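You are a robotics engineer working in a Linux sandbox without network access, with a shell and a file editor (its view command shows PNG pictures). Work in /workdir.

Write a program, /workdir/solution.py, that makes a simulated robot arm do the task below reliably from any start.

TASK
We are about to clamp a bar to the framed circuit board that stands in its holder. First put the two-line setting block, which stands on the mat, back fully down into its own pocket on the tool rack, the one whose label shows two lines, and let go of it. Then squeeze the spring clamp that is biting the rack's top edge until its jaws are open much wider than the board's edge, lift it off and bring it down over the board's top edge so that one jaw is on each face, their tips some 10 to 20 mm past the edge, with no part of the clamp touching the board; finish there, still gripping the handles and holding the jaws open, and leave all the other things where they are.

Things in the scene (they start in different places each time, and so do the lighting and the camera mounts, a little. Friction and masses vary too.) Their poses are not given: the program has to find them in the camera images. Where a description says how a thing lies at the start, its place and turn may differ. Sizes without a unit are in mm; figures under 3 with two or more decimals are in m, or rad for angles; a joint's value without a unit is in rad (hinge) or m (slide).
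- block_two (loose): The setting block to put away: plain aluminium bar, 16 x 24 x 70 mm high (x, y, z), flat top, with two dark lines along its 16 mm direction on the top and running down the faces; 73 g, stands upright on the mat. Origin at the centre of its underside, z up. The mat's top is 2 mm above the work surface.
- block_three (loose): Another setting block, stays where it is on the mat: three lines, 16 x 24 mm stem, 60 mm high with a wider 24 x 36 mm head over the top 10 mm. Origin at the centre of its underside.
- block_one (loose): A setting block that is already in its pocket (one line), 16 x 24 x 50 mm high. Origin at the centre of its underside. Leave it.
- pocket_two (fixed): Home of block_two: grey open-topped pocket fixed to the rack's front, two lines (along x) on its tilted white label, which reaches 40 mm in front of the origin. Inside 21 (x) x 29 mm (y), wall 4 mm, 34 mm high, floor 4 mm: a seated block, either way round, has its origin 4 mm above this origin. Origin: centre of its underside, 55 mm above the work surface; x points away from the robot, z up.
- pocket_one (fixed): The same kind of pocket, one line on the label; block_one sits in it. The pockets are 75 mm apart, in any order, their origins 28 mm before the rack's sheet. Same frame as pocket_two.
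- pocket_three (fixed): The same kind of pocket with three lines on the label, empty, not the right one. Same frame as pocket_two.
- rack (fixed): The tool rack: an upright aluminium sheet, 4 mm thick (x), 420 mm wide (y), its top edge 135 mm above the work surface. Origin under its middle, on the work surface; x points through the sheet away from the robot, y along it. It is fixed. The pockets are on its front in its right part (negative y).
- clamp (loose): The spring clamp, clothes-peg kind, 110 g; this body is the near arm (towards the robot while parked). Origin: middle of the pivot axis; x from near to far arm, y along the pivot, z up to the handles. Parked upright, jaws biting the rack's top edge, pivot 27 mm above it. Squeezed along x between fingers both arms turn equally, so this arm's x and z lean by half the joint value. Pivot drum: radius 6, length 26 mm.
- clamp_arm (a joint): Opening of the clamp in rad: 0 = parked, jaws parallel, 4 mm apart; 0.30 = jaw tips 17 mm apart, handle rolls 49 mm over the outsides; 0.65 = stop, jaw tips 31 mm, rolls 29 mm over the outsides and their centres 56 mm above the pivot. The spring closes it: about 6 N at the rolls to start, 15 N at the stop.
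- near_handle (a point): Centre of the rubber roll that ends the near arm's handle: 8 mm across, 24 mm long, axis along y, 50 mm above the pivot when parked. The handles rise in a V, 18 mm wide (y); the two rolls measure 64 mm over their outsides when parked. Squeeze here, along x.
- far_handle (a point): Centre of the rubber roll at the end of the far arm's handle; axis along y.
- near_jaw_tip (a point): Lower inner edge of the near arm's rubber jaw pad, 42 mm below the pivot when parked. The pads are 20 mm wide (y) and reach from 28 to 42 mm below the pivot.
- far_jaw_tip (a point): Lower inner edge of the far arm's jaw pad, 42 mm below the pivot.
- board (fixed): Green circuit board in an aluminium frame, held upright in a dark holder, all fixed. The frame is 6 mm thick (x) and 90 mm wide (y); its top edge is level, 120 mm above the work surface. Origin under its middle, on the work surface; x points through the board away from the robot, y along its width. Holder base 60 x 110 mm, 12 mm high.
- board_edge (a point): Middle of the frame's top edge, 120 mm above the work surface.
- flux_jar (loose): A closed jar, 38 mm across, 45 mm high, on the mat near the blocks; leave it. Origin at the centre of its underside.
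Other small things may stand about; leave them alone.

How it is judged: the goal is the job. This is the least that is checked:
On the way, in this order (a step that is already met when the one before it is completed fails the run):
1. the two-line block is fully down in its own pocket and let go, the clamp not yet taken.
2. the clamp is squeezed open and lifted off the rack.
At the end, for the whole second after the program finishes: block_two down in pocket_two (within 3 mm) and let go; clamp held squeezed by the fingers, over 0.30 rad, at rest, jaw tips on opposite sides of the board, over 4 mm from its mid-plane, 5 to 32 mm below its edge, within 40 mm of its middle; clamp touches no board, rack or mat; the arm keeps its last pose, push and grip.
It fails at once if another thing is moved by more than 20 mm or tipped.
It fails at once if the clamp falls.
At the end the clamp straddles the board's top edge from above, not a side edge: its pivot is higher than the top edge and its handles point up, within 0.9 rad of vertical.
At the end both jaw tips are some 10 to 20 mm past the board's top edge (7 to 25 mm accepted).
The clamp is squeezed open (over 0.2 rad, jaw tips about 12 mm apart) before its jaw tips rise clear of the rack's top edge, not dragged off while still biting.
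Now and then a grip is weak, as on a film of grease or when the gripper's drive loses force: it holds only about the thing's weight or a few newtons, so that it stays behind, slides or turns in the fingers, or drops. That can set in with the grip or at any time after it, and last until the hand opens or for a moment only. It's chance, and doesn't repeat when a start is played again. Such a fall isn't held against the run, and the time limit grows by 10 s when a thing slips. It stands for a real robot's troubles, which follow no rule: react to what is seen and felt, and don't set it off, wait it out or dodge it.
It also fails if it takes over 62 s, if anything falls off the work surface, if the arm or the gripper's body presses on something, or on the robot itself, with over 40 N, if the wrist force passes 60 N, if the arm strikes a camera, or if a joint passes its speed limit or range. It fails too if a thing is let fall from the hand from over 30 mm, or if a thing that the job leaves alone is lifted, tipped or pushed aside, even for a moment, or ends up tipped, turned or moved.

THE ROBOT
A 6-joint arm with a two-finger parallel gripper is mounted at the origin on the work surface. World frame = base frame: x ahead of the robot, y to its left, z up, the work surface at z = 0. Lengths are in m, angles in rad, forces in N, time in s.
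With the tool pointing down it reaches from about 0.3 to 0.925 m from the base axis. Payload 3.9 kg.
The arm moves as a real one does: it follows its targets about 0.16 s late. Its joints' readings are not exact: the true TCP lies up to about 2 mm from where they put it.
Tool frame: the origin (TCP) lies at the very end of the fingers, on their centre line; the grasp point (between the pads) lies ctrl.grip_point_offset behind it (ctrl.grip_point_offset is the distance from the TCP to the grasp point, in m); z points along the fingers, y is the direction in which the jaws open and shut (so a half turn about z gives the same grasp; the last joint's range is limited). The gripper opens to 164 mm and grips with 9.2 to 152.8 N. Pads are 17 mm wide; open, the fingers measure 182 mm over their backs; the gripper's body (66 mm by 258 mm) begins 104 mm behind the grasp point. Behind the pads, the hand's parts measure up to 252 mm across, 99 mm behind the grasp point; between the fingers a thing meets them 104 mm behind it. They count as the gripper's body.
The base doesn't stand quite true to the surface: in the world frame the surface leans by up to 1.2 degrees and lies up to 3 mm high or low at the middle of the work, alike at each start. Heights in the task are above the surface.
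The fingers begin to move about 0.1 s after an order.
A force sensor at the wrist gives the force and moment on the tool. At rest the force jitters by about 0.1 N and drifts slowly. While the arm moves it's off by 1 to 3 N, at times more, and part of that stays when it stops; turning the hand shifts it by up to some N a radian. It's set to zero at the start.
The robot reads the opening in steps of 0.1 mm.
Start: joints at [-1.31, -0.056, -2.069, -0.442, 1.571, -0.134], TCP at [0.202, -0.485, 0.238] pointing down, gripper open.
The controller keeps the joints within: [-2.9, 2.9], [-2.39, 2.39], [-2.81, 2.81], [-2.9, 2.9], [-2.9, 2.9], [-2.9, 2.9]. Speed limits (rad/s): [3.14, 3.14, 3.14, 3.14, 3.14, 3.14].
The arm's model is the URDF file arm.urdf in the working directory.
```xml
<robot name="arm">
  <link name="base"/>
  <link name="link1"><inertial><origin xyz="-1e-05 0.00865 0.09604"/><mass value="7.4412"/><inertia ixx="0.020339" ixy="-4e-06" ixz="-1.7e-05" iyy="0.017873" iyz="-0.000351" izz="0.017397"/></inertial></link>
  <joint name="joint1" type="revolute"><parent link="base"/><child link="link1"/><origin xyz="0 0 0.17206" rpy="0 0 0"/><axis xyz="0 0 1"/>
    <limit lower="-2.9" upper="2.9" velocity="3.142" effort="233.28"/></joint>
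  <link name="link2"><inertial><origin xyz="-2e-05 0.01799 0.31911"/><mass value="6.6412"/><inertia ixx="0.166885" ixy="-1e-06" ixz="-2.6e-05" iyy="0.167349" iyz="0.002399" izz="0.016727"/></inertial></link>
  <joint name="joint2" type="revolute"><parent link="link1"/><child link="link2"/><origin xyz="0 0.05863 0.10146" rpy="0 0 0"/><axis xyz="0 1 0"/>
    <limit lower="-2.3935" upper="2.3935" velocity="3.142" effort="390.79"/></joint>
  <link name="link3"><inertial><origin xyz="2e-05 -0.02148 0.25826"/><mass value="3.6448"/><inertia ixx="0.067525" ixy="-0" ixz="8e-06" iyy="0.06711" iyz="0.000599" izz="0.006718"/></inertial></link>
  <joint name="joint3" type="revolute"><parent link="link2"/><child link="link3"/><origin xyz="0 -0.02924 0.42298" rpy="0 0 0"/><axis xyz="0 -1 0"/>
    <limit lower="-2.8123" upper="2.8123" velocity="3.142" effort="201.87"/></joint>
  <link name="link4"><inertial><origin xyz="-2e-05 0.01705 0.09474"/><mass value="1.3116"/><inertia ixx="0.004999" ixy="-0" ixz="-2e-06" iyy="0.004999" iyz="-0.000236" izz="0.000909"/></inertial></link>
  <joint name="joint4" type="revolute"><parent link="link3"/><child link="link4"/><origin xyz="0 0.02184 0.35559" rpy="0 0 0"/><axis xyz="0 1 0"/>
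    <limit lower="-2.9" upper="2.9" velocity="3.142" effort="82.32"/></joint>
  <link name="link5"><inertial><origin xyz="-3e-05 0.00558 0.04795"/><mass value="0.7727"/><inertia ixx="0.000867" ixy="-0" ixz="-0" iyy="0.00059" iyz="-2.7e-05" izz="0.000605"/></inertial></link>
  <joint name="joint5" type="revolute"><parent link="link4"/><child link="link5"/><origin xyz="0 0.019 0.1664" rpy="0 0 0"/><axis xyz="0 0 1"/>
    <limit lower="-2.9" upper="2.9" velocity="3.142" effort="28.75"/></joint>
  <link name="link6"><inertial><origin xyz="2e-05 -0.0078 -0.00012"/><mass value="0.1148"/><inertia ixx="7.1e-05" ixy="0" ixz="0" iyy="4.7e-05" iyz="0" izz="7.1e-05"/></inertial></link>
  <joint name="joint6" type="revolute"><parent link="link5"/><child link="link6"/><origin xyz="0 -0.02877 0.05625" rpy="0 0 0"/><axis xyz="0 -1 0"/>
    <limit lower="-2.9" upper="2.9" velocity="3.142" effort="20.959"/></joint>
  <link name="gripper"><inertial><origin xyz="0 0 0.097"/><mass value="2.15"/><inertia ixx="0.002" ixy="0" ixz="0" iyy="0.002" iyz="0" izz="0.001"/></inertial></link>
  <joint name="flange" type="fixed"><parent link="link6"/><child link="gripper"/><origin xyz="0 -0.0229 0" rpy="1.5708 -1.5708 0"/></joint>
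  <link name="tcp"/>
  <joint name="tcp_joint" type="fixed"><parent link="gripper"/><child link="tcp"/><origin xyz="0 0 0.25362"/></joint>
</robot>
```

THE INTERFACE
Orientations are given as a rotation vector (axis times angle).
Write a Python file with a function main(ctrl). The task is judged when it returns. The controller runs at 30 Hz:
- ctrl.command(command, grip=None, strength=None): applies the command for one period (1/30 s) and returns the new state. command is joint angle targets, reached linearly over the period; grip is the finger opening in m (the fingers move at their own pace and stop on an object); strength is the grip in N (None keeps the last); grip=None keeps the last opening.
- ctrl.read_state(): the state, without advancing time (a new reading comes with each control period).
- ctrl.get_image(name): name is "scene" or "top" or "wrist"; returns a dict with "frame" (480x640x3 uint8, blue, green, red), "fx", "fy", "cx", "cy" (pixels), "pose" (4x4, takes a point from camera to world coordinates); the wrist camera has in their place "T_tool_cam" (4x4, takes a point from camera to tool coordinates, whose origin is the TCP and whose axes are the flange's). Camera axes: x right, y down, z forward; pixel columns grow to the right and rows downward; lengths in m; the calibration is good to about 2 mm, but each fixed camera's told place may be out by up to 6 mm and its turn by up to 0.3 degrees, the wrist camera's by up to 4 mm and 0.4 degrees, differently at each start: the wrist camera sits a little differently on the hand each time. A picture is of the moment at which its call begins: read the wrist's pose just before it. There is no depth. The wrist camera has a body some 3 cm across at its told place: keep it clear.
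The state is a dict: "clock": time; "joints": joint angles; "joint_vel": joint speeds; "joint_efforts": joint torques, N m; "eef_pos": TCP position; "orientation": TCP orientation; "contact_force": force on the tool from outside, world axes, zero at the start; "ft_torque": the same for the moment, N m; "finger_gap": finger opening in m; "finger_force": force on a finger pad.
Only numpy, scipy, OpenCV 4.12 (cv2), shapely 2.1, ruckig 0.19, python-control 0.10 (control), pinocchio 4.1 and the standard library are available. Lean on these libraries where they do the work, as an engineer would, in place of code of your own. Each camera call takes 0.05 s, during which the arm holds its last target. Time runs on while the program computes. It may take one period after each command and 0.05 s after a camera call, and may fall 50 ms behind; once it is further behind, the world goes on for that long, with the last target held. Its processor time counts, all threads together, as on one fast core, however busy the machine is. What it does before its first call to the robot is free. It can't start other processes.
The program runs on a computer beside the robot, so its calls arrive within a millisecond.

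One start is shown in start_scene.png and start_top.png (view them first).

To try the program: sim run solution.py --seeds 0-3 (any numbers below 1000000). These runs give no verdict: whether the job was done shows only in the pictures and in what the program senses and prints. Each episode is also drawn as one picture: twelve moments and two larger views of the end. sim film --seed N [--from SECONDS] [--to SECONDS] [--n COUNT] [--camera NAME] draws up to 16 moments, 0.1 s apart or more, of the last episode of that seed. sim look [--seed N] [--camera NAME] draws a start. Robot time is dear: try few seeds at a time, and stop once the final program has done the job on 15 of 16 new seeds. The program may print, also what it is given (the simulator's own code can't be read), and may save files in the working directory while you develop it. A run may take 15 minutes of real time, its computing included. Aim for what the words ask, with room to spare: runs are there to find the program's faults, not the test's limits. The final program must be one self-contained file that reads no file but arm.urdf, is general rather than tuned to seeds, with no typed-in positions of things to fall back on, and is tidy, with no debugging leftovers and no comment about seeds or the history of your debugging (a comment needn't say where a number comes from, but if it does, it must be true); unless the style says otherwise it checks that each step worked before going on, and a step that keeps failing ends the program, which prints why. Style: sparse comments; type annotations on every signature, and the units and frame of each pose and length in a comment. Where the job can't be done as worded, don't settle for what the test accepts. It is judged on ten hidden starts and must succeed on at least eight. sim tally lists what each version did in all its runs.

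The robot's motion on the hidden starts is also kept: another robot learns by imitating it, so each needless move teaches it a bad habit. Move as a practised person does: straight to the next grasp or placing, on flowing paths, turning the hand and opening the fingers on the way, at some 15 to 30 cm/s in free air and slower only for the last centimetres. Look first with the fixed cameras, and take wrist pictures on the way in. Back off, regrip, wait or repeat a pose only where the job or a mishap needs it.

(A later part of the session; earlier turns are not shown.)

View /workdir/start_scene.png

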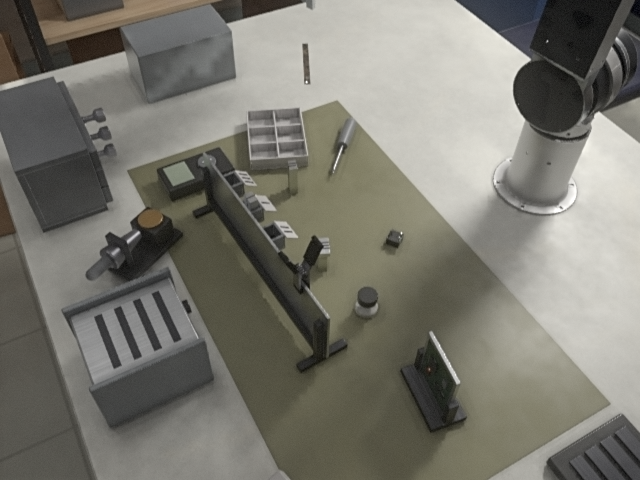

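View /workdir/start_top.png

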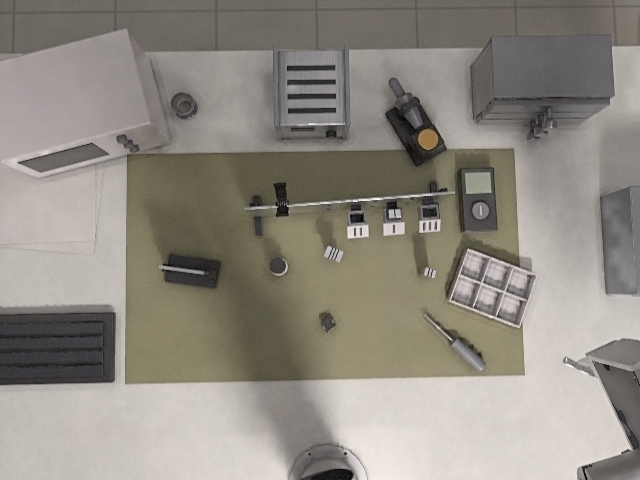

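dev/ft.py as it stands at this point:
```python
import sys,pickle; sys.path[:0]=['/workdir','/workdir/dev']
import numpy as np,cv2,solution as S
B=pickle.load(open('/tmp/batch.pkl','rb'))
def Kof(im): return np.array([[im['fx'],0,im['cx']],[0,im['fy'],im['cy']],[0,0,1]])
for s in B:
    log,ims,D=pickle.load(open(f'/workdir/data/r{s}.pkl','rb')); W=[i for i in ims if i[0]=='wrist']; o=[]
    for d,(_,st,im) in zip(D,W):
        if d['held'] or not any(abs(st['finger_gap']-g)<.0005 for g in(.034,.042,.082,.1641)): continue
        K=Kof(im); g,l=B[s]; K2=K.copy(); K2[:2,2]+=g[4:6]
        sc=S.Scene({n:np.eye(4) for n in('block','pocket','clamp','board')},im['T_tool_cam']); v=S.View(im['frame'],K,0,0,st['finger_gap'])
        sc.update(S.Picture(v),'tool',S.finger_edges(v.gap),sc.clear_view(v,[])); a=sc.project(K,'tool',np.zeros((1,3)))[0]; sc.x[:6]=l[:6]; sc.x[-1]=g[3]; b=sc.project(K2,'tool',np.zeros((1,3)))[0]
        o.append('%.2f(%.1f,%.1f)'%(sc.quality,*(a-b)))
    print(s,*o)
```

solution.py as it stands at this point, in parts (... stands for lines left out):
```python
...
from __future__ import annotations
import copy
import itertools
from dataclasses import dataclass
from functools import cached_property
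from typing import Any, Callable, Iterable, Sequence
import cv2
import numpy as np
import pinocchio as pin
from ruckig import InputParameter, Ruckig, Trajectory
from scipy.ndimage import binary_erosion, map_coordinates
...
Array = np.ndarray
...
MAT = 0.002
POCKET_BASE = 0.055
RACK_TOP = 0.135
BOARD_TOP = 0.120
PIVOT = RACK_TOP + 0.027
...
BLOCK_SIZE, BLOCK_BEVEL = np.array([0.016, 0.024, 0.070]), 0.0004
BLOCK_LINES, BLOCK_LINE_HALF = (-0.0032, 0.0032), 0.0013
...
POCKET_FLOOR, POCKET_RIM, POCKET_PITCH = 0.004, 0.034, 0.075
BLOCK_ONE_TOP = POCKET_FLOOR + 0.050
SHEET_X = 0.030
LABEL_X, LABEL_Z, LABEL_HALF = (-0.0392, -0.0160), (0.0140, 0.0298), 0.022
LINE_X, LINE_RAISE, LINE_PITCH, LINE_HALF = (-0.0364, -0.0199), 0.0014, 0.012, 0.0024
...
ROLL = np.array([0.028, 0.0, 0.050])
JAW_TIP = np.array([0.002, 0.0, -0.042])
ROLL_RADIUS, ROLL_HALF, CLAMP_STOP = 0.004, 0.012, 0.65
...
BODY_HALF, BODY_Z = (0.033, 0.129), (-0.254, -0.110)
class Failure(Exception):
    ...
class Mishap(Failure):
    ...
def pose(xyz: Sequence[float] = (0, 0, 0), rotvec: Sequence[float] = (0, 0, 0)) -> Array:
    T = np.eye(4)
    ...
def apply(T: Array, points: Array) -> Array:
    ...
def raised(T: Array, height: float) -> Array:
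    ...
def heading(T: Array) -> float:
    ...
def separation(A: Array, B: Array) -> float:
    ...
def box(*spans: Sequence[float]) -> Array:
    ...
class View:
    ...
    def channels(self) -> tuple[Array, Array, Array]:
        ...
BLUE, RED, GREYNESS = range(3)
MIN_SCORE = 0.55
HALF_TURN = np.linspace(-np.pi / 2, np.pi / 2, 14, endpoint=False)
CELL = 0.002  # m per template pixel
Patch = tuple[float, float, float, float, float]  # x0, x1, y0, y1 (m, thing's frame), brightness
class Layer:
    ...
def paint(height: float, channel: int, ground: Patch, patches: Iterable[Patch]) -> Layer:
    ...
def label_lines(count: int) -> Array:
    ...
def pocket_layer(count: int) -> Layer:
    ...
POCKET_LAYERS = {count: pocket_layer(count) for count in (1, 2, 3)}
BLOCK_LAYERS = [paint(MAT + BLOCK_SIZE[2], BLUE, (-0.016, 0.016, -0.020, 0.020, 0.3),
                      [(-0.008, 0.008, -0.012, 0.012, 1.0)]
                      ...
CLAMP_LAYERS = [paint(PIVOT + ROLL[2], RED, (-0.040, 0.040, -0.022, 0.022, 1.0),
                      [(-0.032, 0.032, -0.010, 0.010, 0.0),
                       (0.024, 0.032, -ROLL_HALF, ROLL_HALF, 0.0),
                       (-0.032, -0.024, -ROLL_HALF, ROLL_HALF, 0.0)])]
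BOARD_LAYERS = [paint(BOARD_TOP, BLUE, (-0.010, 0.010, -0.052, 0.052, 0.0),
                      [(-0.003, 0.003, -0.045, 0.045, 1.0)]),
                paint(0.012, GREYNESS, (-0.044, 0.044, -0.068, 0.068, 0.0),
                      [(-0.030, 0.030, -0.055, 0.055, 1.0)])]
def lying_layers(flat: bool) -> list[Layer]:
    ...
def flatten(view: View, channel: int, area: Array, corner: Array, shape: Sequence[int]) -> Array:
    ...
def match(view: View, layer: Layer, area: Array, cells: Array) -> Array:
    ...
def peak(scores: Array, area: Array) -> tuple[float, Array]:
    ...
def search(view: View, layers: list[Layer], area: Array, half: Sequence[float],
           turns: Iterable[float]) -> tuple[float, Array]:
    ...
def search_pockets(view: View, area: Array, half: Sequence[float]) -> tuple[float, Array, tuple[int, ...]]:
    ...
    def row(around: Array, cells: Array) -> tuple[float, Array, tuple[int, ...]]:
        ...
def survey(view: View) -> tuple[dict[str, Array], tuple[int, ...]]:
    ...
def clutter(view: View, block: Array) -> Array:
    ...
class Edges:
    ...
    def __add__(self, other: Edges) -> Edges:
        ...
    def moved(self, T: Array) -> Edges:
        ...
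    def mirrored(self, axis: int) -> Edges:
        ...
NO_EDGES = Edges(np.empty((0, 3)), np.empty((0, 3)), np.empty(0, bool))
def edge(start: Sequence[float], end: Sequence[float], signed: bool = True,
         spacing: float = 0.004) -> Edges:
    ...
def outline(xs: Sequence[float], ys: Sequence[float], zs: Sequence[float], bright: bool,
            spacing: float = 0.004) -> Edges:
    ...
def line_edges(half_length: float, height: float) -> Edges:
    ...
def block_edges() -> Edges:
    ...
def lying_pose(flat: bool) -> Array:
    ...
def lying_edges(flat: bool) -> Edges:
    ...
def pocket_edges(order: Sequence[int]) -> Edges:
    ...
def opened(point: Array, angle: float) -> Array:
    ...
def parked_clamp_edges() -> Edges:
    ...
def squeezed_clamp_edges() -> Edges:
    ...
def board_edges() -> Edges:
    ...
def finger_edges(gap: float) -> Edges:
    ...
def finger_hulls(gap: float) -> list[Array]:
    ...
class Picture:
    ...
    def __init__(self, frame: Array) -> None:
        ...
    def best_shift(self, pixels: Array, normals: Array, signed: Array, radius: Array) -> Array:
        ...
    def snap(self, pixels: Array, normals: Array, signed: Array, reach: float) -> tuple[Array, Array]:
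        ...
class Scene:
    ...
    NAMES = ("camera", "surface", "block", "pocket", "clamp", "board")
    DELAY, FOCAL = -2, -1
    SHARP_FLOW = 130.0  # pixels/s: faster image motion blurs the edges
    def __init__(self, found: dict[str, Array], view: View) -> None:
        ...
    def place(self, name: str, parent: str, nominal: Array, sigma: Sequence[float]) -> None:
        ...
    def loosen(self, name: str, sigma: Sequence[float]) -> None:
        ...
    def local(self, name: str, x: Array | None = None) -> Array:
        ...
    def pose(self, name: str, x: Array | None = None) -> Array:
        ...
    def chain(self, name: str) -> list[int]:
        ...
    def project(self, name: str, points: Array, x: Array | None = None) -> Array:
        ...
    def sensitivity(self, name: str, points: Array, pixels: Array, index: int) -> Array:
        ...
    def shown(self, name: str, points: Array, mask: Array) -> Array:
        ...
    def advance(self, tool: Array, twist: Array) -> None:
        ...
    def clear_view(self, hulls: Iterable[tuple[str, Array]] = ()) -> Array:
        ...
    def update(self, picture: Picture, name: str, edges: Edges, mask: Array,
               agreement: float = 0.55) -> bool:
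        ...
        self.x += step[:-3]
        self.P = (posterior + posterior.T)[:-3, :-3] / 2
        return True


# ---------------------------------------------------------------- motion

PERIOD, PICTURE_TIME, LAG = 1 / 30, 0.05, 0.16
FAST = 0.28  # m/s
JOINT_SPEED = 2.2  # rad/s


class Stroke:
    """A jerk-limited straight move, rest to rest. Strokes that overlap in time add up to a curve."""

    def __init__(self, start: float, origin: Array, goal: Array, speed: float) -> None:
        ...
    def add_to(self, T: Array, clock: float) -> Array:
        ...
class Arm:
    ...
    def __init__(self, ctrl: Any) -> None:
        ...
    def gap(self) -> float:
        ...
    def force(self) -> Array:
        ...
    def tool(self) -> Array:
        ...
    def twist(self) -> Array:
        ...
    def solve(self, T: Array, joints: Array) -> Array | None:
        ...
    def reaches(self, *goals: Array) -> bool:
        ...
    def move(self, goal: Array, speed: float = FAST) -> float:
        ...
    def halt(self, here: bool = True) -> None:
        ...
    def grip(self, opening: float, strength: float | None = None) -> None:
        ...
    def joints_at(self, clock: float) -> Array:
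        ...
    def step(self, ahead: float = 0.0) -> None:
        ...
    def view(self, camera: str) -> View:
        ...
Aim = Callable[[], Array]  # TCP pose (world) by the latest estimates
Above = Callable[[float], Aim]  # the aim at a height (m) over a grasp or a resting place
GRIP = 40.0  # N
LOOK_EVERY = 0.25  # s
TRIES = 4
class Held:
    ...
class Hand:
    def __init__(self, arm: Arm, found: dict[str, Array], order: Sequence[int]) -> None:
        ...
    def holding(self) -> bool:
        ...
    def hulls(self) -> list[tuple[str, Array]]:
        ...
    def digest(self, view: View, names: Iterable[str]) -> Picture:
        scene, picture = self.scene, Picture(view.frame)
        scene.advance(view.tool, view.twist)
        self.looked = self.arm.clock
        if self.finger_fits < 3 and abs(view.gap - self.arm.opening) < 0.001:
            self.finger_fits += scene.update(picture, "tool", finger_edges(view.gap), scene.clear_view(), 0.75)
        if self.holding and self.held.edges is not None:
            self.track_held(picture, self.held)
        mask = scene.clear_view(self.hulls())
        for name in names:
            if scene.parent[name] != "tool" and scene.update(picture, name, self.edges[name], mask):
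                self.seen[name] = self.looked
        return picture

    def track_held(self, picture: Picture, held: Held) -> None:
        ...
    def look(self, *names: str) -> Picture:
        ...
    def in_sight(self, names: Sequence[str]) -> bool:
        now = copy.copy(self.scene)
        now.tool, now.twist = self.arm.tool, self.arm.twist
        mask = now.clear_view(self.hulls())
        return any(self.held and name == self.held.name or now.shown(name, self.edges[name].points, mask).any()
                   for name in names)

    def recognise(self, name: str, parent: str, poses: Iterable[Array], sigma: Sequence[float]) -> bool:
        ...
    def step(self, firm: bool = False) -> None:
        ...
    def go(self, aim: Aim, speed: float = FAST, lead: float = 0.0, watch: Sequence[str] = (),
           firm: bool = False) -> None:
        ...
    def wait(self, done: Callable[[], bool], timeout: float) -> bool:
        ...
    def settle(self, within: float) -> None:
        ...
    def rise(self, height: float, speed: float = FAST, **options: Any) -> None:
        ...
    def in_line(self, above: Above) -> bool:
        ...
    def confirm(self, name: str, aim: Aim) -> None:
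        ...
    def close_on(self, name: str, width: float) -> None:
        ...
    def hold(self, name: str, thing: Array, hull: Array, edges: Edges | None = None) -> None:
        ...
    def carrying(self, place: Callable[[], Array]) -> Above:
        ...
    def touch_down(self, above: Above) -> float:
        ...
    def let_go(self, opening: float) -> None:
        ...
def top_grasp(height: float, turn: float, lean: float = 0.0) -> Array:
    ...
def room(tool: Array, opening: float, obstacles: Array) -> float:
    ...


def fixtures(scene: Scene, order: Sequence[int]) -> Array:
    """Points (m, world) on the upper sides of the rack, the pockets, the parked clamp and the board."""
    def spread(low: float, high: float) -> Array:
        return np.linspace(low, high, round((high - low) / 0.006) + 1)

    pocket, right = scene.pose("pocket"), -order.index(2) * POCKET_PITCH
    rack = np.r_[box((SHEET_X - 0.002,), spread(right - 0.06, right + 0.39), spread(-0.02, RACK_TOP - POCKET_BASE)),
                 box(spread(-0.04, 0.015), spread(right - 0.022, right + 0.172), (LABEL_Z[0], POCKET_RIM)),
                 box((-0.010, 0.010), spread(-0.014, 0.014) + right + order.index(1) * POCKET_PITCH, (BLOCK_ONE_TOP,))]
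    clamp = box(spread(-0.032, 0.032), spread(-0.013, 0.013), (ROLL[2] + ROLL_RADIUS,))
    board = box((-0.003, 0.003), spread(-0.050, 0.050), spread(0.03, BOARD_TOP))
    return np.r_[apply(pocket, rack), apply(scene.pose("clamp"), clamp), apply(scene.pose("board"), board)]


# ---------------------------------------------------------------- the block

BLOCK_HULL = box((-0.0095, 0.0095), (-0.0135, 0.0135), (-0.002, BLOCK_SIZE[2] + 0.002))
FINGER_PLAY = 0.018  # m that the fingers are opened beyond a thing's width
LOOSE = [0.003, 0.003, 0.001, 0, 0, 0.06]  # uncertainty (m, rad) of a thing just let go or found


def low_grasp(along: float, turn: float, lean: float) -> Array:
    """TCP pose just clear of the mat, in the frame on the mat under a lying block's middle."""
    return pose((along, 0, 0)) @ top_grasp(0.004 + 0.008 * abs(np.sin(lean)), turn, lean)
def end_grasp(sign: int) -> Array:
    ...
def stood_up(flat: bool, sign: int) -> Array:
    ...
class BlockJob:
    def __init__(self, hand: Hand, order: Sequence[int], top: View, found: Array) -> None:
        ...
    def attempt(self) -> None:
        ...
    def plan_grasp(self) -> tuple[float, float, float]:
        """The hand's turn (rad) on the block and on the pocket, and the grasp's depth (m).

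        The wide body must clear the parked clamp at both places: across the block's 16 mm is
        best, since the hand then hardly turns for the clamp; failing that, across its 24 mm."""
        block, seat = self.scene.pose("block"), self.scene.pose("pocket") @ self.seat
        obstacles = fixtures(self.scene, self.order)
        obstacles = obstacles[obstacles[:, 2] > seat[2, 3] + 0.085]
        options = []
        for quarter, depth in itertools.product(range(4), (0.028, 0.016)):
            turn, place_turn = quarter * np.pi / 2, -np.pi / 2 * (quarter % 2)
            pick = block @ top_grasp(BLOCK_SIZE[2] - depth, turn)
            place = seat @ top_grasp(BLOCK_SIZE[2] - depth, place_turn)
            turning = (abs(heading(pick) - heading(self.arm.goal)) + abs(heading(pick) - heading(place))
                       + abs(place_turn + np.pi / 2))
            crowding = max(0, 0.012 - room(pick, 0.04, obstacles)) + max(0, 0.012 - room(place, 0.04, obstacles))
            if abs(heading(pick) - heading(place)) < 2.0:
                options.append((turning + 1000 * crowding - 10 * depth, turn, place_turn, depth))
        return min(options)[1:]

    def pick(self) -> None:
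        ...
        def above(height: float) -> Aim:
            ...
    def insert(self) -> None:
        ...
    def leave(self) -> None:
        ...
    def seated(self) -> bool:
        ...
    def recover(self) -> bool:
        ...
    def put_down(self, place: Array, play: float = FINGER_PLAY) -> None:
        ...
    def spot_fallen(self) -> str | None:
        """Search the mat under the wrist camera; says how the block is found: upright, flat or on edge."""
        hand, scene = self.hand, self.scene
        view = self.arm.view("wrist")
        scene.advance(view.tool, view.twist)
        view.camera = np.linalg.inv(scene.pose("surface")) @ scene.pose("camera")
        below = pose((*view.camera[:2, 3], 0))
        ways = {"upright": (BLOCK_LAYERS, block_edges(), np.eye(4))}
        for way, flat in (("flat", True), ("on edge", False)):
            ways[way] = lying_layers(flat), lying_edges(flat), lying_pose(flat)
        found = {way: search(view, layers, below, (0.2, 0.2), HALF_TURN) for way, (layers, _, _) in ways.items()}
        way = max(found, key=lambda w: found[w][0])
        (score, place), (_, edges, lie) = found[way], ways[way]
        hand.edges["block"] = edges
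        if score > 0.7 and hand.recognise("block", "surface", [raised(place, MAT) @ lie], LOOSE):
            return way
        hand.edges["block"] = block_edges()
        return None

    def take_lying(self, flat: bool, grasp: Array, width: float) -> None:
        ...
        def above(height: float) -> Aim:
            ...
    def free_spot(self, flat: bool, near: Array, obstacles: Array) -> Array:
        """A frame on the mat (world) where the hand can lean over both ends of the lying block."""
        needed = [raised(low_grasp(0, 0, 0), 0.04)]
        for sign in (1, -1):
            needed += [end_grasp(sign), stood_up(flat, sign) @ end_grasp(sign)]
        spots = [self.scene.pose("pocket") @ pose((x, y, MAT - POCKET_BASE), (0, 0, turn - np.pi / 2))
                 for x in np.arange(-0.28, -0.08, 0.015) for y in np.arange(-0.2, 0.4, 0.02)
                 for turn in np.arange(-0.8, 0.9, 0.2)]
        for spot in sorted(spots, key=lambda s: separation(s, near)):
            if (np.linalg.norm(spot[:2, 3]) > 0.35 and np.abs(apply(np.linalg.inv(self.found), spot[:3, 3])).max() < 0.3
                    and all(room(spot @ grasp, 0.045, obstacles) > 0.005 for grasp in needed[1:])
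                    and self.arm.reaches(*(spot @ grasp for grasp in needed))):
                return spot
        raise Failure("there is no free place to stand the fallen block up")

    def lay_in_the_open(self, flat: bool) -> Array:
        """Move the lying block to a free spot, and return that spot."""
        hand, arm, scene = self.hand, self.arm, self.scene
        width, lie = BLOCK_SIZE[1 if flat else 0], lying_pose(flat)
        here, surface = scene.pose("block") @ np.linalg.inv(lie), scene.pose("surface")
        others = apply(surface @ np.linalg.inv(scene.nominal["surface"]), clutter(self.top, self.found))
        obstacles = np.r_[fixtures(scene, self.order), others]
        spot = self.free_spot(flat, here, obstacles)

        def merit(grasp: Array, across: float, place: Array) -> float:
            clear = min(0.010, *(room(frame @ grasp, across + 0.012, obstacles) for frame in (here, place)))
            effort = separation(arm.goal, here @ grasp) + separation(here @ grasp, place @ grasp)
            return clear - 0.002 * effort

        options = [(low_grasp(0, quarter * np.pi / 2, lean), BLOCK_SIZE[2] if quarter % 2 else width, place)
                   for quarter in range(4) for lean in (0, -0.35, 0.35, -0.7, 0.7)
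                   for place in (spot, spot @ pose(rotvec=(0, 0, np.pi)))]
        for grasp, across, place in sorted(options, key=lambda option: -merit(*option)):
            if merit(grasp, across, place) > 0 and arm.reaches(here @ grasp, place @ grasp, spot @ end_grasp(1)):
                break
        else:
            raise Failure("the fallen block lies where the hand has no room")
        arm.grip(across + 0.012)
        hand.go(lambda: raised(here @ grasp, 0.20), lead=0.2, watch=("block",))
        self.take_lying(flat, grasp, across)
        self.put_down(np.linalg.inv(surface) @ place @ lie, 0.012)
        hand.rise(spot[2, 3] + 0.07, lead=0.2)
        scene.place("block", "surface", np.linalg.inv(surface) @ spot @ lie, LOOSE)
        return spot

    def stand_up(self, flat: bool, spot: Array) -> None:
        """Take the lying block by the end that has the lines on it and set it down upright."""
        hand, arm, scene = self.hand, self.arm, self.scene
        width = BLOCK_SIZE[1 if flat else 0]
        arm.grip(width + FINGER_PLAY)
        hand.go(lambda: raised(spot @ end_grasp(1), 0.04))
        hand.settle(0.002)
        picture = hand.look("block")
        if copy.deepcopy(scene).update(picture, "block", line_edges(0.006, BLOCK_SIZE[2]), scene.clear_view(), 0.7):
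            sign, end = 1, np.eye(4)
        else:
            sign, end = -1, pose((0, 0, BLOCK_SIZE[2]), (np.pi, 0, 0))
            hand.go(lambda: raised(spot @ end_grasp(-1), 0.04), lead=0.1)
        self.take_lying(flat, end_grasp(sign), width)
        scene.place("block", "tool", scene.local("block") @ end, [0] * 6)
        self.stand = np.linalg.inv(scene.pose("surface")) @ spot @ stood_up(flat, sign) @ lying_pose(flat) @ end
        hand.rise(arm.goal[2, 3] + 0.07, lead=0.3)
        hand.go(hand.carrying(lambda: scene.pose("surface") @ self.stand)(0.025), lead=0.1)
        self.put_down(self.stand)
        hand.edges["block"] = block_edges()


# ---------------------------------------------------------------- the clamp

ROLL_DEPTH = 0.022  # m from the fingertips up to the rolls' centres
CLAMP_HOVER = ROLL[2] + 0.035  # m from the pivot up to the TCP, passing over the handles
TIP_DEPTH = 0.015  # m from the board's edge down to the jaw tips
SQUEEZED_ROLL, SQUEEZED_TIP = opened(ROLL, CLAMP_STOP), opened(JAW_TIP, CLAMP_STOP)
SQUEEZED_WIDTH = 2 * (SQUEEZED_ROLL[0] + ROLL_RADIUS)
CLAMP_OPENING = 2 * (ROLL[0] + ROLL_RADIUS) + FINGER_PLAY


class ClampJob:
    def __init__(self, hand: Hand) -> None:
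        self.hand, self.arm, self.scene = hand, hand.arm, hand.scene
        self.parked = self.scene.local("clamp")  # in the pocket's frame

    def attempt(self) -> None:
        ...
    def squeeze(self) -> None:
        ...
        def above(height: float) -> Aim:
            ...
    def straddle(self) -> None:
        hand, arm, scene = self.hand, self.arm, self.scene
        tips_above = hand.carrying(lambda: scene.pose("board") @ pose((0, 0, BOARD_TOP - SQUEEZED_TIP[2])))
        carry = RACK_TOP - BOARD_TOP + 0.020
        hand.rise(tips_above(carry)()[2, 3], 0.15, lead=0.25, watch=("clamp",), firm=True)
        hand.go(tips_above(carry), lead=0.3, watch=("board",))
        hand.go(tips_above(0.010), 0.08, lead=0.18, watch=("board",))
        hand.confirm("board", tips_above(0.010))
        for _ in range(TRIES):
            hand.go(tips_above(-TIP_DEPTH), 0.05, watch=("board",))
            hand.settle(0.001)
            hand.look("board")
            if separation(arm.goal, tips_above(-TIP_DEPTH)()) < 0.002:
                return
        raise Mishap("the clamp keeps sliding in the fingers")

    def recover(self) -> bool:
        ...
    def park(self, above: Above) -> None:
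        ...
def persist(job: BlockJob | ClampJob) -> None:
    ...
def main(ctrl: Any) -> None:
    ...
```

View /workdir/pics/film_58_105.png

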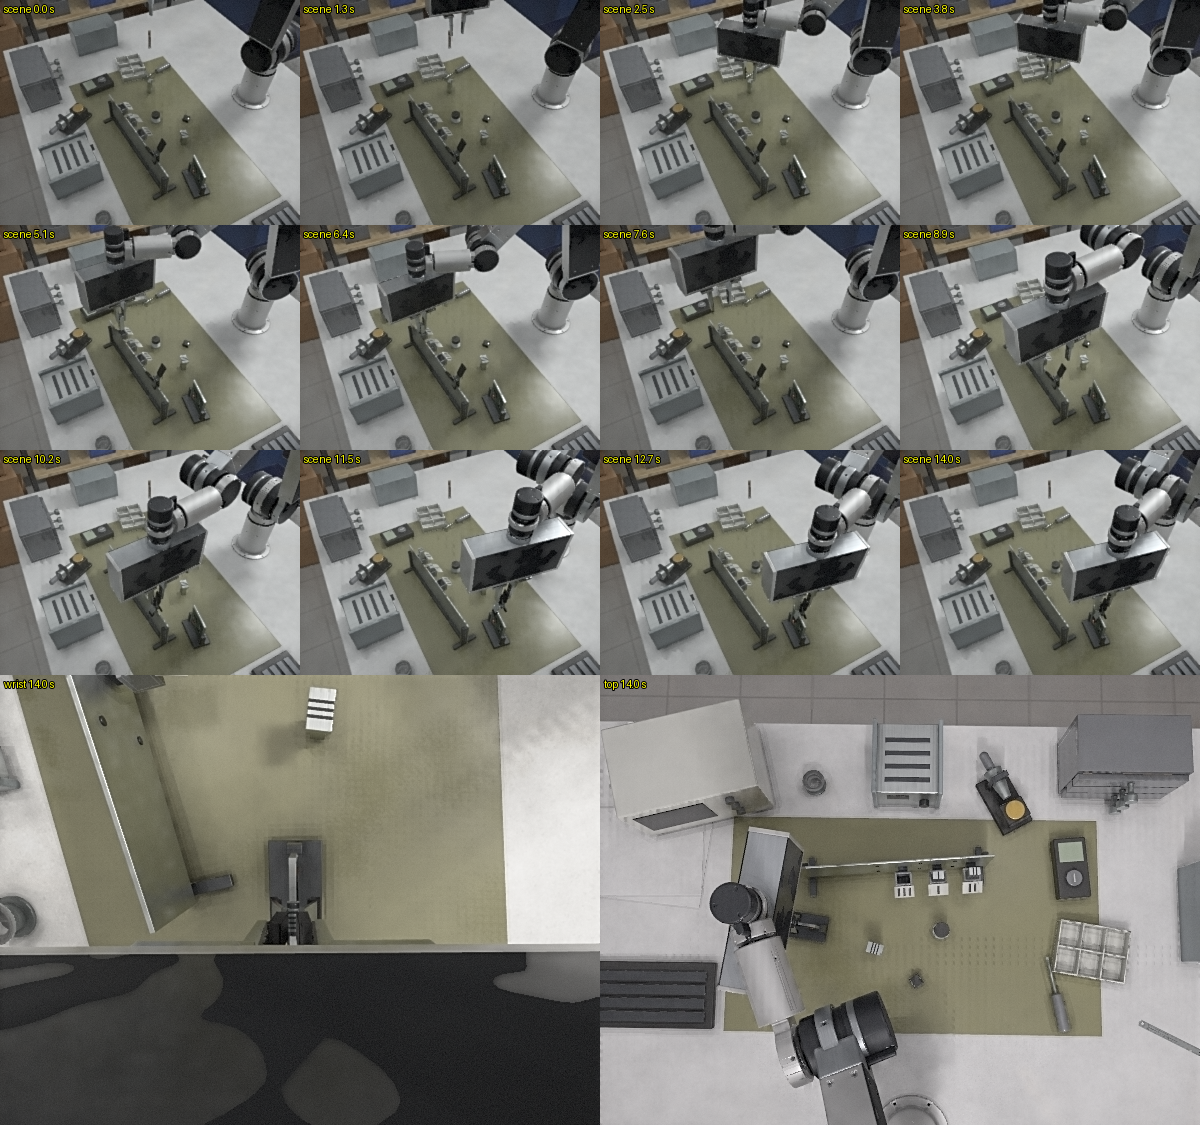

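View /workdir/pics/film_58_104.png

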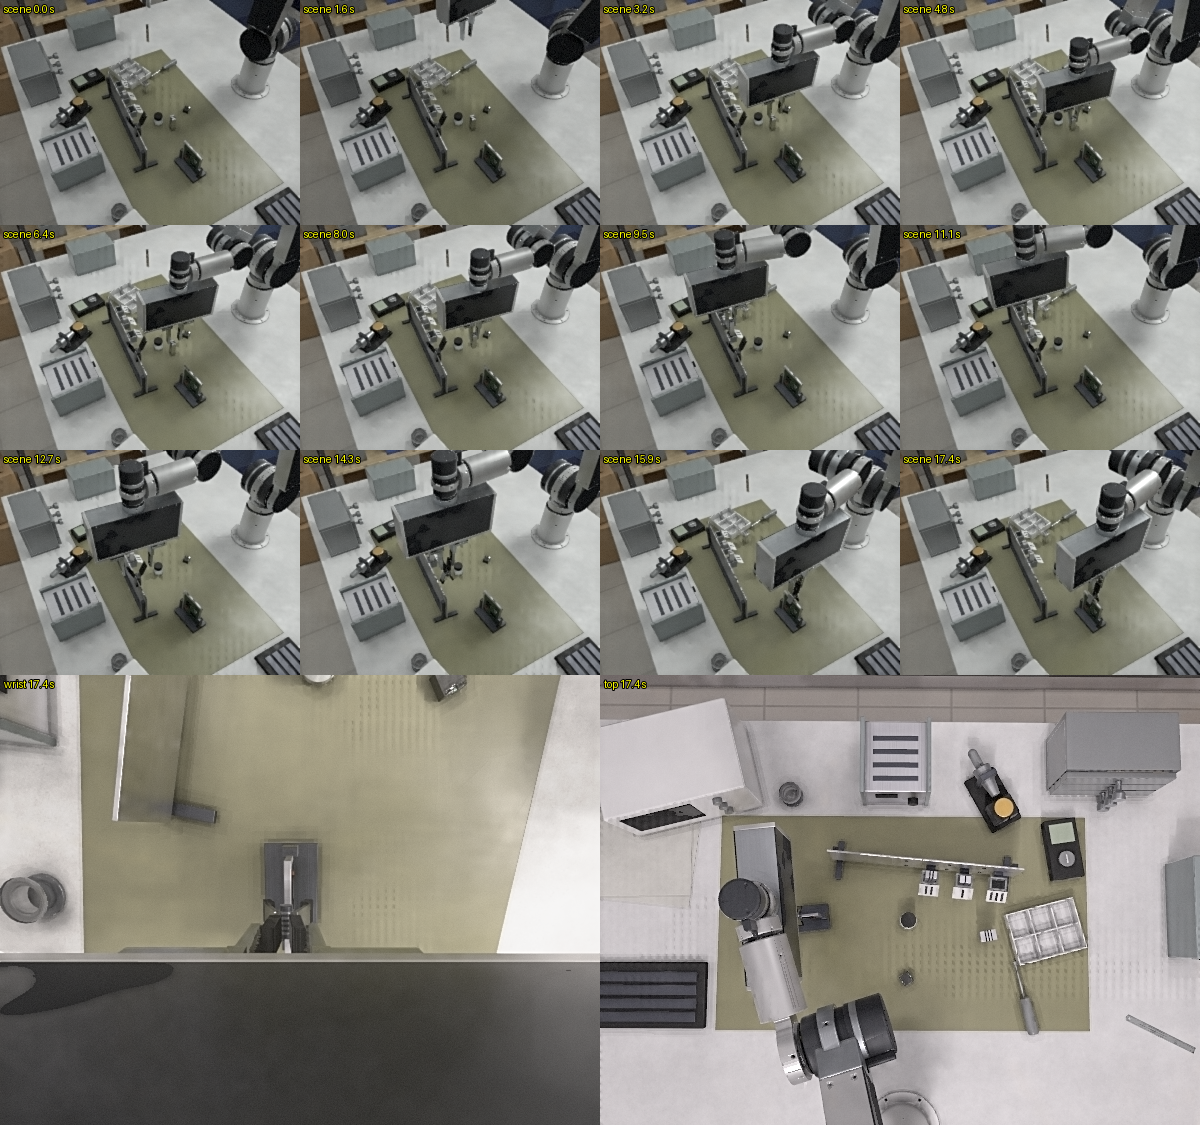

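```bash
cd /workdir && cat dev/hook.txt | head -80; python3 - <<'P'
import cv2,numpy as np,pickle
d=pickle.load(open('data/r100.pkl','rb')); print(type(d), d.keys() if isinstance(d,dict) else len(d))
rows=[]
for f in ['51_0']+[f'58_{s}' for s in range(100,107)]:
    im=cv2.imread(f'pics/film_{f}.png')
    a=im[0:225,0:300]; b=im[450:675,900:1200]
    df=cv2.absdiff(a,b)*3
    r=np.hstack([a,b,df]); cv2.putText(r,f,(5,40),0,0.6,(0,0,255),2); rows.append(r)
cv2.imwrite('/tmp/c.png',np.hstack([np.vstack(rows[:4]),np.vstack(rows[4:])]))
P
```

View /tmp/c.png

```text


import pickle as _pk, os as _os
_main=main; PROBE=0; INJ=@INJ@
class _Rec:
    def __init__(s,c): s.c=c; s.log=[]; s.ims=[]
    def read_state(s): return s.c.read_state()
    def command(s,q,grip=None,strength=None):
        t=s.c.read_state()['clock']; h=_ev[0].held if _ev else None
        if INJ and h and h.name==INJ[0] and not hasattr(s,'t0'): s.t0=t; s.g0=h.gap; s.on=True
        if getattr(s,'on',0):
            if grip>0: s.on=False
            elif INJ[1]<=t-s.t0<=INJ[1]+INJ[2]: grip=s.g0+INJ[3]
        st=s.c.command(q,grip=grip,strength=strength); s.log.append((q,grip,st)); return st
    def get_image(s,n):
        st=s.c.read_state(); im=s.c.get_image(n); s.ims.append((n,st,im)); return im
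_D=[]; _ev=[]
_dg=Hand.digest
def _digest(self,view,names,*a,**k):
    r=_dg(self,view,names,*a,**k); sc=self.scene
    _D.append(dict(t=self.looked,frame=view.frame,held=self.held and self.held.name,seen=dict(self.seen),x=sc.x.copy(),ff=self.finger_fits,poses={n:sc.pose(n) for n in sc.NAMES},loc={n:sc.local(n) for n in sc.NAMES},tool=view.tool,
      px={n:sc.project(n,(self.held.edges if self.held and self.held.edges and self.held.name==n else self.edges[n]).points) for n in self.edges}))
    _ev.append(self) if not _ev else 0
    return r
Hand.digest=_digest
def main(ctrl):
    r=_Rec(ctrl)
    try: _main(r)
    finally:
        for n in ('scene','top','wrist'): r.get_image(n)
        if PROBE and _ev[0].holding and _ev[0].held.name=='clamp':
            j=_ev[0]; a=j.arm; z0=a.tool[2,3]; a.move(raised(a.goal,-.010),.04); j.wait(lambda:False,.6); f0=a.force[2]; a.move(raised(a.goal,-.018),.008); j.wait(lambda:a.force[2]>f0+2.5,2.5)
            print('probe travel',round((z0-a.tool[2,3])*1e3,1),'gap',a.gap); a.halt(); a.move(raised(a.goal,z0-a.goal[2,3]),.05); j.wait(lambda:False,.6)
        fn=f'data/run_{_os.getpid()}.pkl'; _pk.dump((r.log,r.ims,_D),open(fn,'wb')); print(fn)
<class 'tuple'> 3
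```

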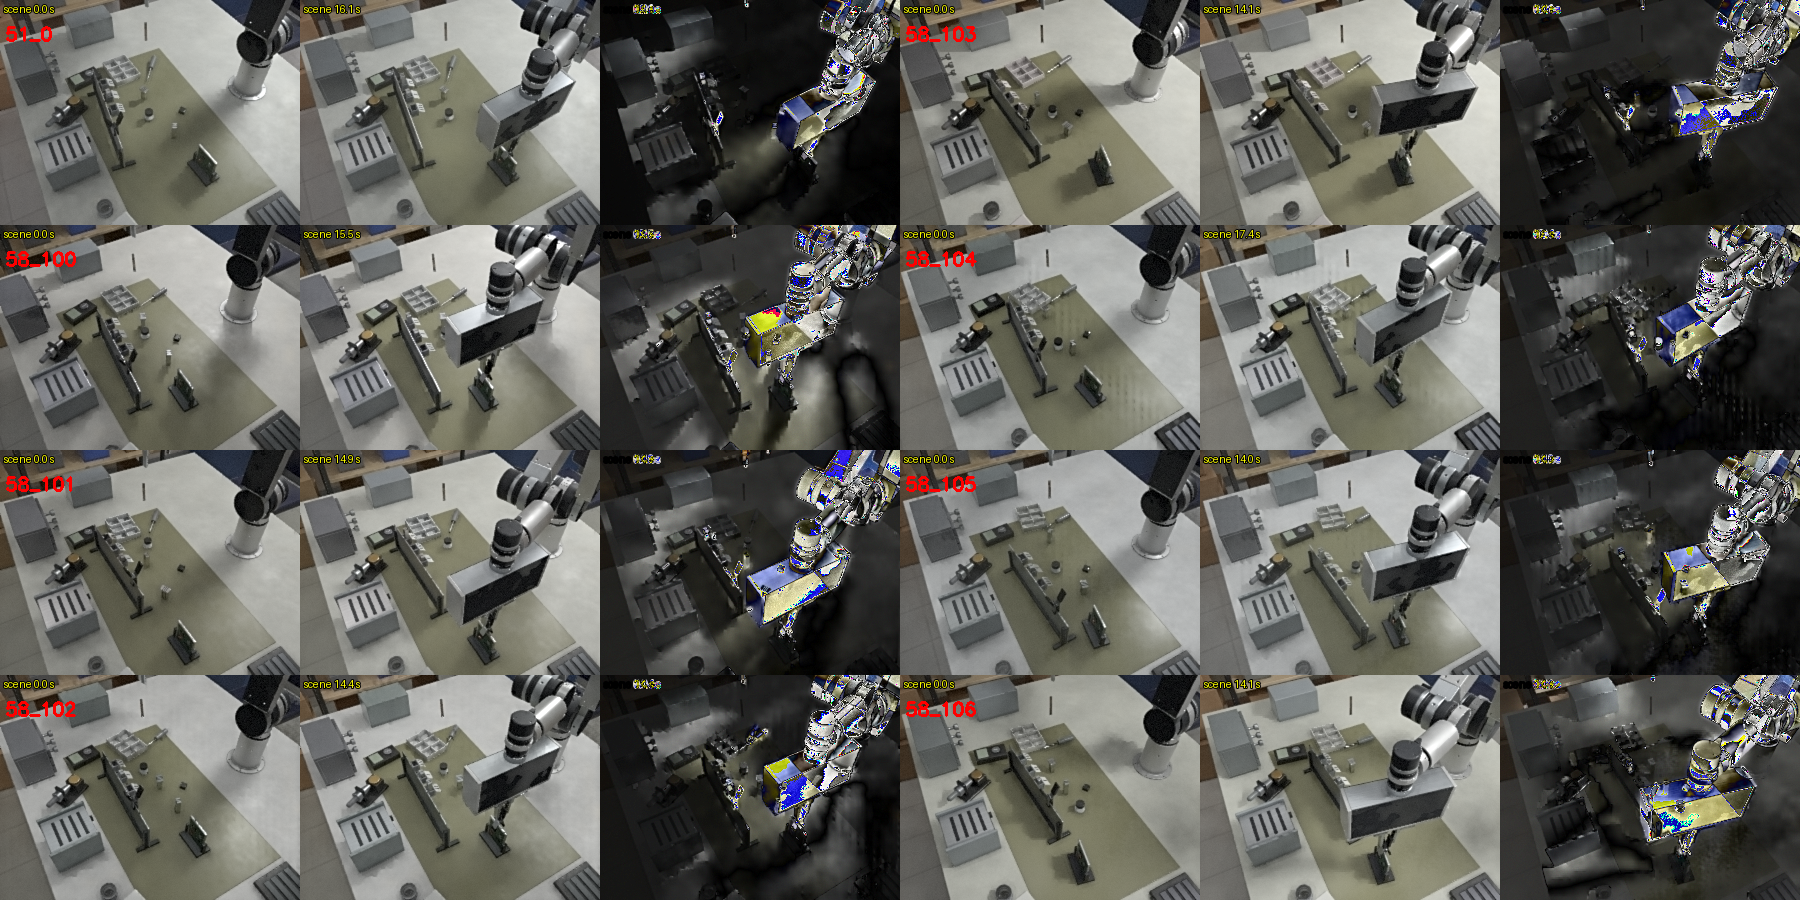

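```bash
cd /workdir && python3 - <<'P'
import cv2,numpy as np,pickle
rows=[]
for s in [0]+list(range(100,107)):
    log,ims,D=pickle.load(open(f'data/r{s}.pkl','rb'))
    t=[i['frame'] for n,st,i in ims if n=='top']
    a,b=t[0],t[-1]
    ga,gb=[cv2.cvtColor(x,cv2.COLOR_BGR2GRAY) for x in (a,b)]
    r=np.dstack([ga,ga,gb])[120:420,100:640].copy(); cv2.putText(r,str(s),(5,30),0,0.8,(0,255,255),2); rows.append(r)
rows.append(rows[0]*0)
cv2.imwrite('/tmp/c.png',np.vstack([np.hstack(rows[i:i+3]) for i in (0,3,6)]))
P
```

View /tmp/c.png

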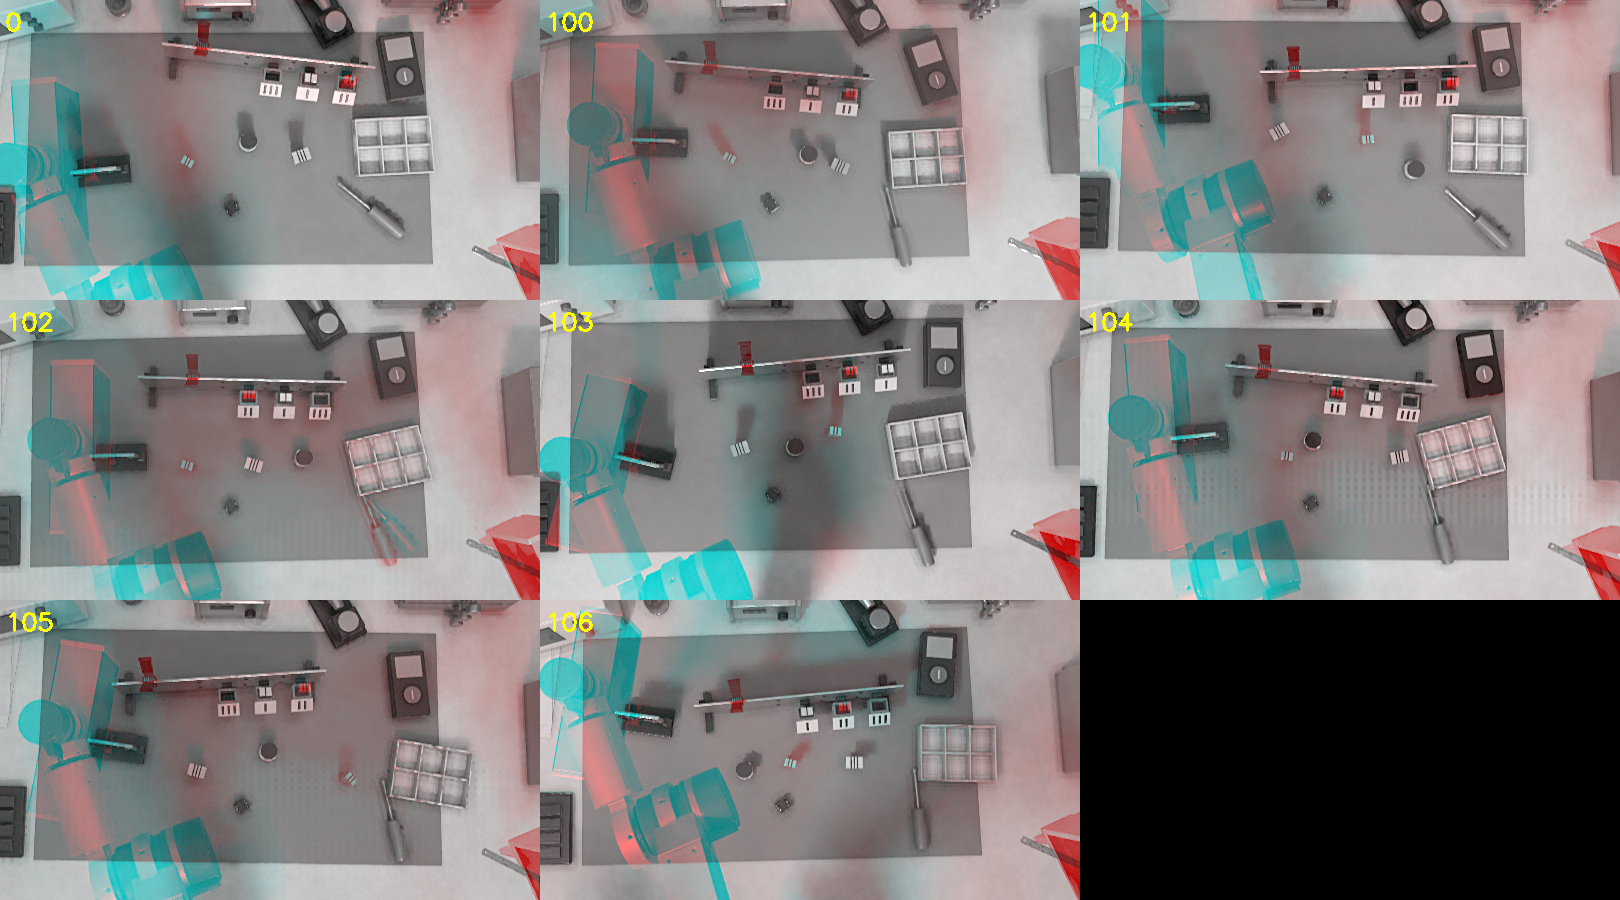

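```bash
cd /workdir && sim film --seed 102 --from 0 --to 6 --n 12 --camera top; cat > dev/still.py <<'E'
import cv2, numpy as np
def main(ctrl):
    q=ctrl.read_state()['joints']; a=ctrl.get_image('top')['frame']
    for _ in range(240): ctrl.command(q)
    b=ctrl.get_image('top')['frame']
    ga,gb=[cv2.cvtColor(x,cv2.COLOR_BGR2GRAY) for x in (a,b)]
    cv2.imwrite('data/still.png',np.dstack([ga,ga,gb]))
E
sim run dev/still.py --seeds 102; sim tally | tail -3
```

View /workdir/data/still.png

```text
picture: /workdir/pics/part_3_102.png
seed 102: ran (9.4 s)
  peaks (forces smoothed over 0.04 s; joint_speed as a share of its limit): {'wrist_N': 0.05, 'joint_speed': 0.0}
seed 102 drawn, picture: /workdir/pics/film_59_102.png
1 run
version 25, dev/traced.py: 8 runs, on seeds 0,100-106; peak wrist force 8 N, highest fall 0 mm, largest shift of a thing to be left alone 56 mm
version 26, dev/still.py: 1 runs, on seeds 102; peak wrist force 0 N, highest fall 0 mm, largest shift of a thing to be left alone 56 mm
The program as it stands hasn't run.
```

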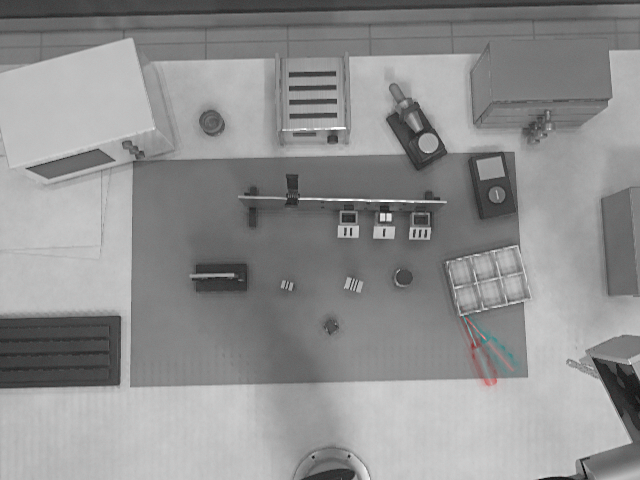

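```bash
cd /workdir && python3 - <<'P'
s=open('solution.py').read()
def rep(a,b):
    global s
    assert s.count(a)==1,(s.count(a),a); s=s.replace(a,b)
rep('''            self.finger_fits += scene.update(picture, "tool", finger_edges(view.gap), scene.clear_view(), 0.75)
''','''            fingers = finger_edges(view.gap)
            self.finger_fits += scene.update(picture, "tool", fingers, scene.clear_view(), 0.75)
''')
rep('''        return any(self.held and name == self.held.name or now.shown(name, self.edges[name].points, mask).any()
                   for name in names)
''','''        if self.held and self.held.name in names:
            return True
        return any(now.shown(name, self.edges[name].points, mask).any() for name in names)
''')
rep('''    rack = np.r_[box((SHEET_X - 0.002,), spread(right - 0.06, right + 0.39), spread(-0.02, RACK_TOP - POCKET_BASE)),
                 box(spread(-0.04, 0.015), spread(right - 0.022, right + 0.172), (LABEL_Z[0], POCKET_RIM)),
                 box((-0.010, 0.010), spread(-0.014, 0.014) + right + order.index(1) * POCKET_PITCH, (BLOCK_ONE_TOP,))]
''','''    rack = np.r_[box((SHEET_X - 0.002,), spread(-0.06, 0.39), spread(-0.02, RACK_TOP - POCKET_BASE)),
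                 box(spread(-0.04, 0.015), spread(-0.022, 0.172), (LABEL_Z[0], POCKET_RIM)),
                 box((-0.010, 0.010), spread(-0.014, 0.014) + order.index(1) * POCKET_PITCH, (BLOCK_ONE_TOP,))]
''')
rep('''    pocket, right = scene.pose("pocket"), -order.index(2) * POCKET_PITCH
''','''    right_pocket = scene.pose("pocket") @ pose((0, -order.index(2) * POCKET_PITCH, 0))
''')
rep('''    return np.r_[apply(pocket, rack), apply(scene.pose("clamp"), clamp), apply(scene.pose("board"), board)]
''','''    return np.r_[apply(right_pocket, rack), apply(scene.pose("clamp"), clamp),
                 apply(scene.pose("board"), board)]
''')
rep('''            crowding = max(0, 0.012 - room(pick, 0.04, obstacles)) + max(0, 0.012 - room(place, 0.04, obstacles))
''','''            crowding = sum(max(0, 0.012 - room(tool, 0.04, obstacles)) for tool in (pick, place))
''')
rep('''        found = {way: search(view, layers, below, (0.2, 0.2), HALF_TURN) for way, (layers, _, _) in ways.items()}
''','''        found = {way: search(view, ways[way][0], below, (0.2, 0.2), HALF_TURN) for way in ways}
''')
rep('''            if (np.linalg.norm(spot[:2, 3]) > 0.35 and np.abs(apply(np.linalg.inv(self.found), spot[:3, 3])).max() < 0.3
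''','''            surveyed = np.abs(apply(np.linalg.inv(self.found), spot[:3, 3])).max() < 0.3
            if (surveyed and np.linalg.norm(spot[:2, 3]) > 0.35
''')
rep('''            if merit(grasp, across, place) > 0 and arm.reaches(here @ grasp, place @ grasp, spot @ end_grasp(1)):
''','''            path = here @ grasp, place @ grasp, spot @ end_grasp(1)
            if merit(grasp, across, place) > 0 and arm.reaches(*path):
''')
rep('''        if copy.deepcopy(scene).update(picture, "block", line_edges(0.006, BLOCK_SIZE[2]), scene.clear_view(), 0.7):
''','''        lines = line_edges(0.006, BLOCK_SIZE[2])
        if copy.deepcopy(scene).update(picture, "block", lines, scene.clear_view(), 0.7):
''')
rep('''        self.stand = np.linalg.inv(scene.pose("surface")) @ spot @ stood_up(flat, sign) @ lying_pose(flat) @ end
''','''        upright = spot @ stood_up(flat, sign) @ lying_pose(flat) @ end
        self.stand = np.linalg.inv(scene.pose("surface")) @ upright
''')
rep('TIP_DEPTH = 0.015','TIP_DEPTH = 0.016')
rep('''            if separation(arm.goal, tips_above(-TIP_DEPTH)()) < 0.002:
                return
''','''            if separation(arm.goal, tips_above(-TIP_DEPTH)()) < 0.002:
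                hand.wait(lambda: np.linalg.norm(arm.twist[:3]) < 0.002, 0.3)
                return
''')
rep('''FAST = 0.28  # m/s''','''FAST = 0.28  # m/s''')
rep('''PERIOD, PICTURE_TIME, LAG = 1 / 30, 0.05, 0.16
''','''PERIOD, PICTURE_TIME, LAG = 1 / 30, 0.05, 0.16  # s
''')
rep('''SQUEEZED_ROLL, SQUEEZED_TIP = opened(ROLL, CLAMP_STOP), opened(JAW_TIP, CLAMP_STOP)
SQUEEZED_WIDTH = 2 * (SQUEEZED_ROLL[0] + ROLL_RADIUS)
CLAMP_OPENING = 2 * (ROLL[0] + ROLL_RADIUS) + FINGER_PLAY
''','''SQUEEZED_ROLL, SQUEEZED_TIP = opened(ROLL, CLAMP_STOP), opened(JAW_TIP, CLAMP_STOP)  # m, clamp frame
SQUEEZED_WIDTH = 2 * (SQUEEZED_ROLL[0] + ROLL_RADIUS)  # m
CLAMP_OPENING = 2 * (ROLL[0] + ROLL_RADIUS) + FINGER_PLAY  # m
''')
rep('''(-0.002, BLOCK_SIZE[2] + 0.002))
''','''(-0.002, BLOCK_SIZE[2] + 0.002))  # m, block frame
''')
open('solution.py','w').write(s)
import ast,re
t=ast.parse(s)
for n in ast.walk(t):
    if isinstance(n,ast.FunctionDef):
        if n.returns is None or any(a.annotation is None and a.arg!='self' for a in n.args.args): print('unannotated',n.name)
names=[n.name for n in ast.walk(t) if isinstance(n,(ast.FunctionDef,ast.ClassDef))]+[x.id for n in t.body if isinstance(n,ast.Assign) for x in ast.walk(n.targets[0]) if isinstance(x,ast.Name)]
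print([n for n in names if len(re.findall(r'\b'+n+r'\b',s))<2])
print([ (i+1,len(l)) for i,l in enumerate(s.split('\n')) if len(l)>112])
P
grep -n -i "seed\|debug\|pickle\|imwrite" solution.py; python3 - <<'P'
import pickle,numpy as np,sys
sys.path.insert(0,'/workdir'); import os; os.chdir('/workdir')
log,ims,D=pickle.load(open('data/r102.pkl','rb'))
for q,g,st in log[-5:]: print(np.round(st['joint_vel'],4))
for q,g,st in log[:3]: print(np.round(st['joint_vel'],4))
P
sim run solution.py --seeds 200-203
```

```text
['main', '__add__']
[]
[ 1.000e-04  5.010e-02 -5.530e-02 -1.015e-01 -6.000e-04  4.300e-03]
[ 0.0004  0.0387 -0.039  -0.076  -0.0012  0.0045]
[ 0.0014  0.0273 -0.0271 -0.054  -0.0006  0.0061]
[-0.0018  0.0172 -0.0176 -0.0361  0.001   0.0039]
[-0.0001  0.0107 -0.0137 -0.0271  0.0025  0.0045]
[-0.     -0.0011 -0.0003 -0.0002 -0.0026 -0.0011]
[-0.0008  0.0001  0.0009 -0.0001 -0.0006 -0.0014]
[-0.0004  0.0001  0.001  -0.0007 -0.0002 -0.0003]
seed 200: ran (14.49 s, 0.17 s of it while the program computed)
  peaks (forces smoothed over 0.04 s; joint_speed as a share of its limit): {'wrist_N': 6.15, 'joint_speed': 0.39}
  printed:
    Done: the block is in its pocket and the open clamp straddles the board.
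seed 201: ran (13.52 s, 0.23 s of it while the program computed)
  peaks (forces smoothed over 0.04 s; joint_speed as a share of its limit): {'wrist_N': 6.93, 'joint_speed': 0.44}
  printed:
    Done: the block is in its pocket and the open clamp straddles the board.
seed 202: ran (17.68 s, 0.22 s of it while the program computed)
  peaks (forces smoothed over 0.04 s; joint_speed as a share of its limit): {'wrist_N': 4.95, 'joint_speed': 0.39}
  printed:
    At 3.7 s the block slipped in the fingers.
    Done: the block is in its pocket and the open clamp straddles the board.
seed 203: ran (14.79 s, 0.21 s of it while the program computed)
  peaks (forces smoothed over 0.04 s; joint_speed as a share of its limit): {'wrist_N': 6.76, 'joint_speed': 0.37}
  printed:
    Done: the block is in its pocket and the open clamp straddles the board.
seed 200 drawn, picture: /workdir/pics/film_63_200.png
seed 201 drawn, picture: /workdir/pics/film_63_201.png
seed 202 drawn, picture: /workdir/pics/film_63_202.png
seed 203 drawn, picture: /workdir/pics/film_63_203.png
4 run
```

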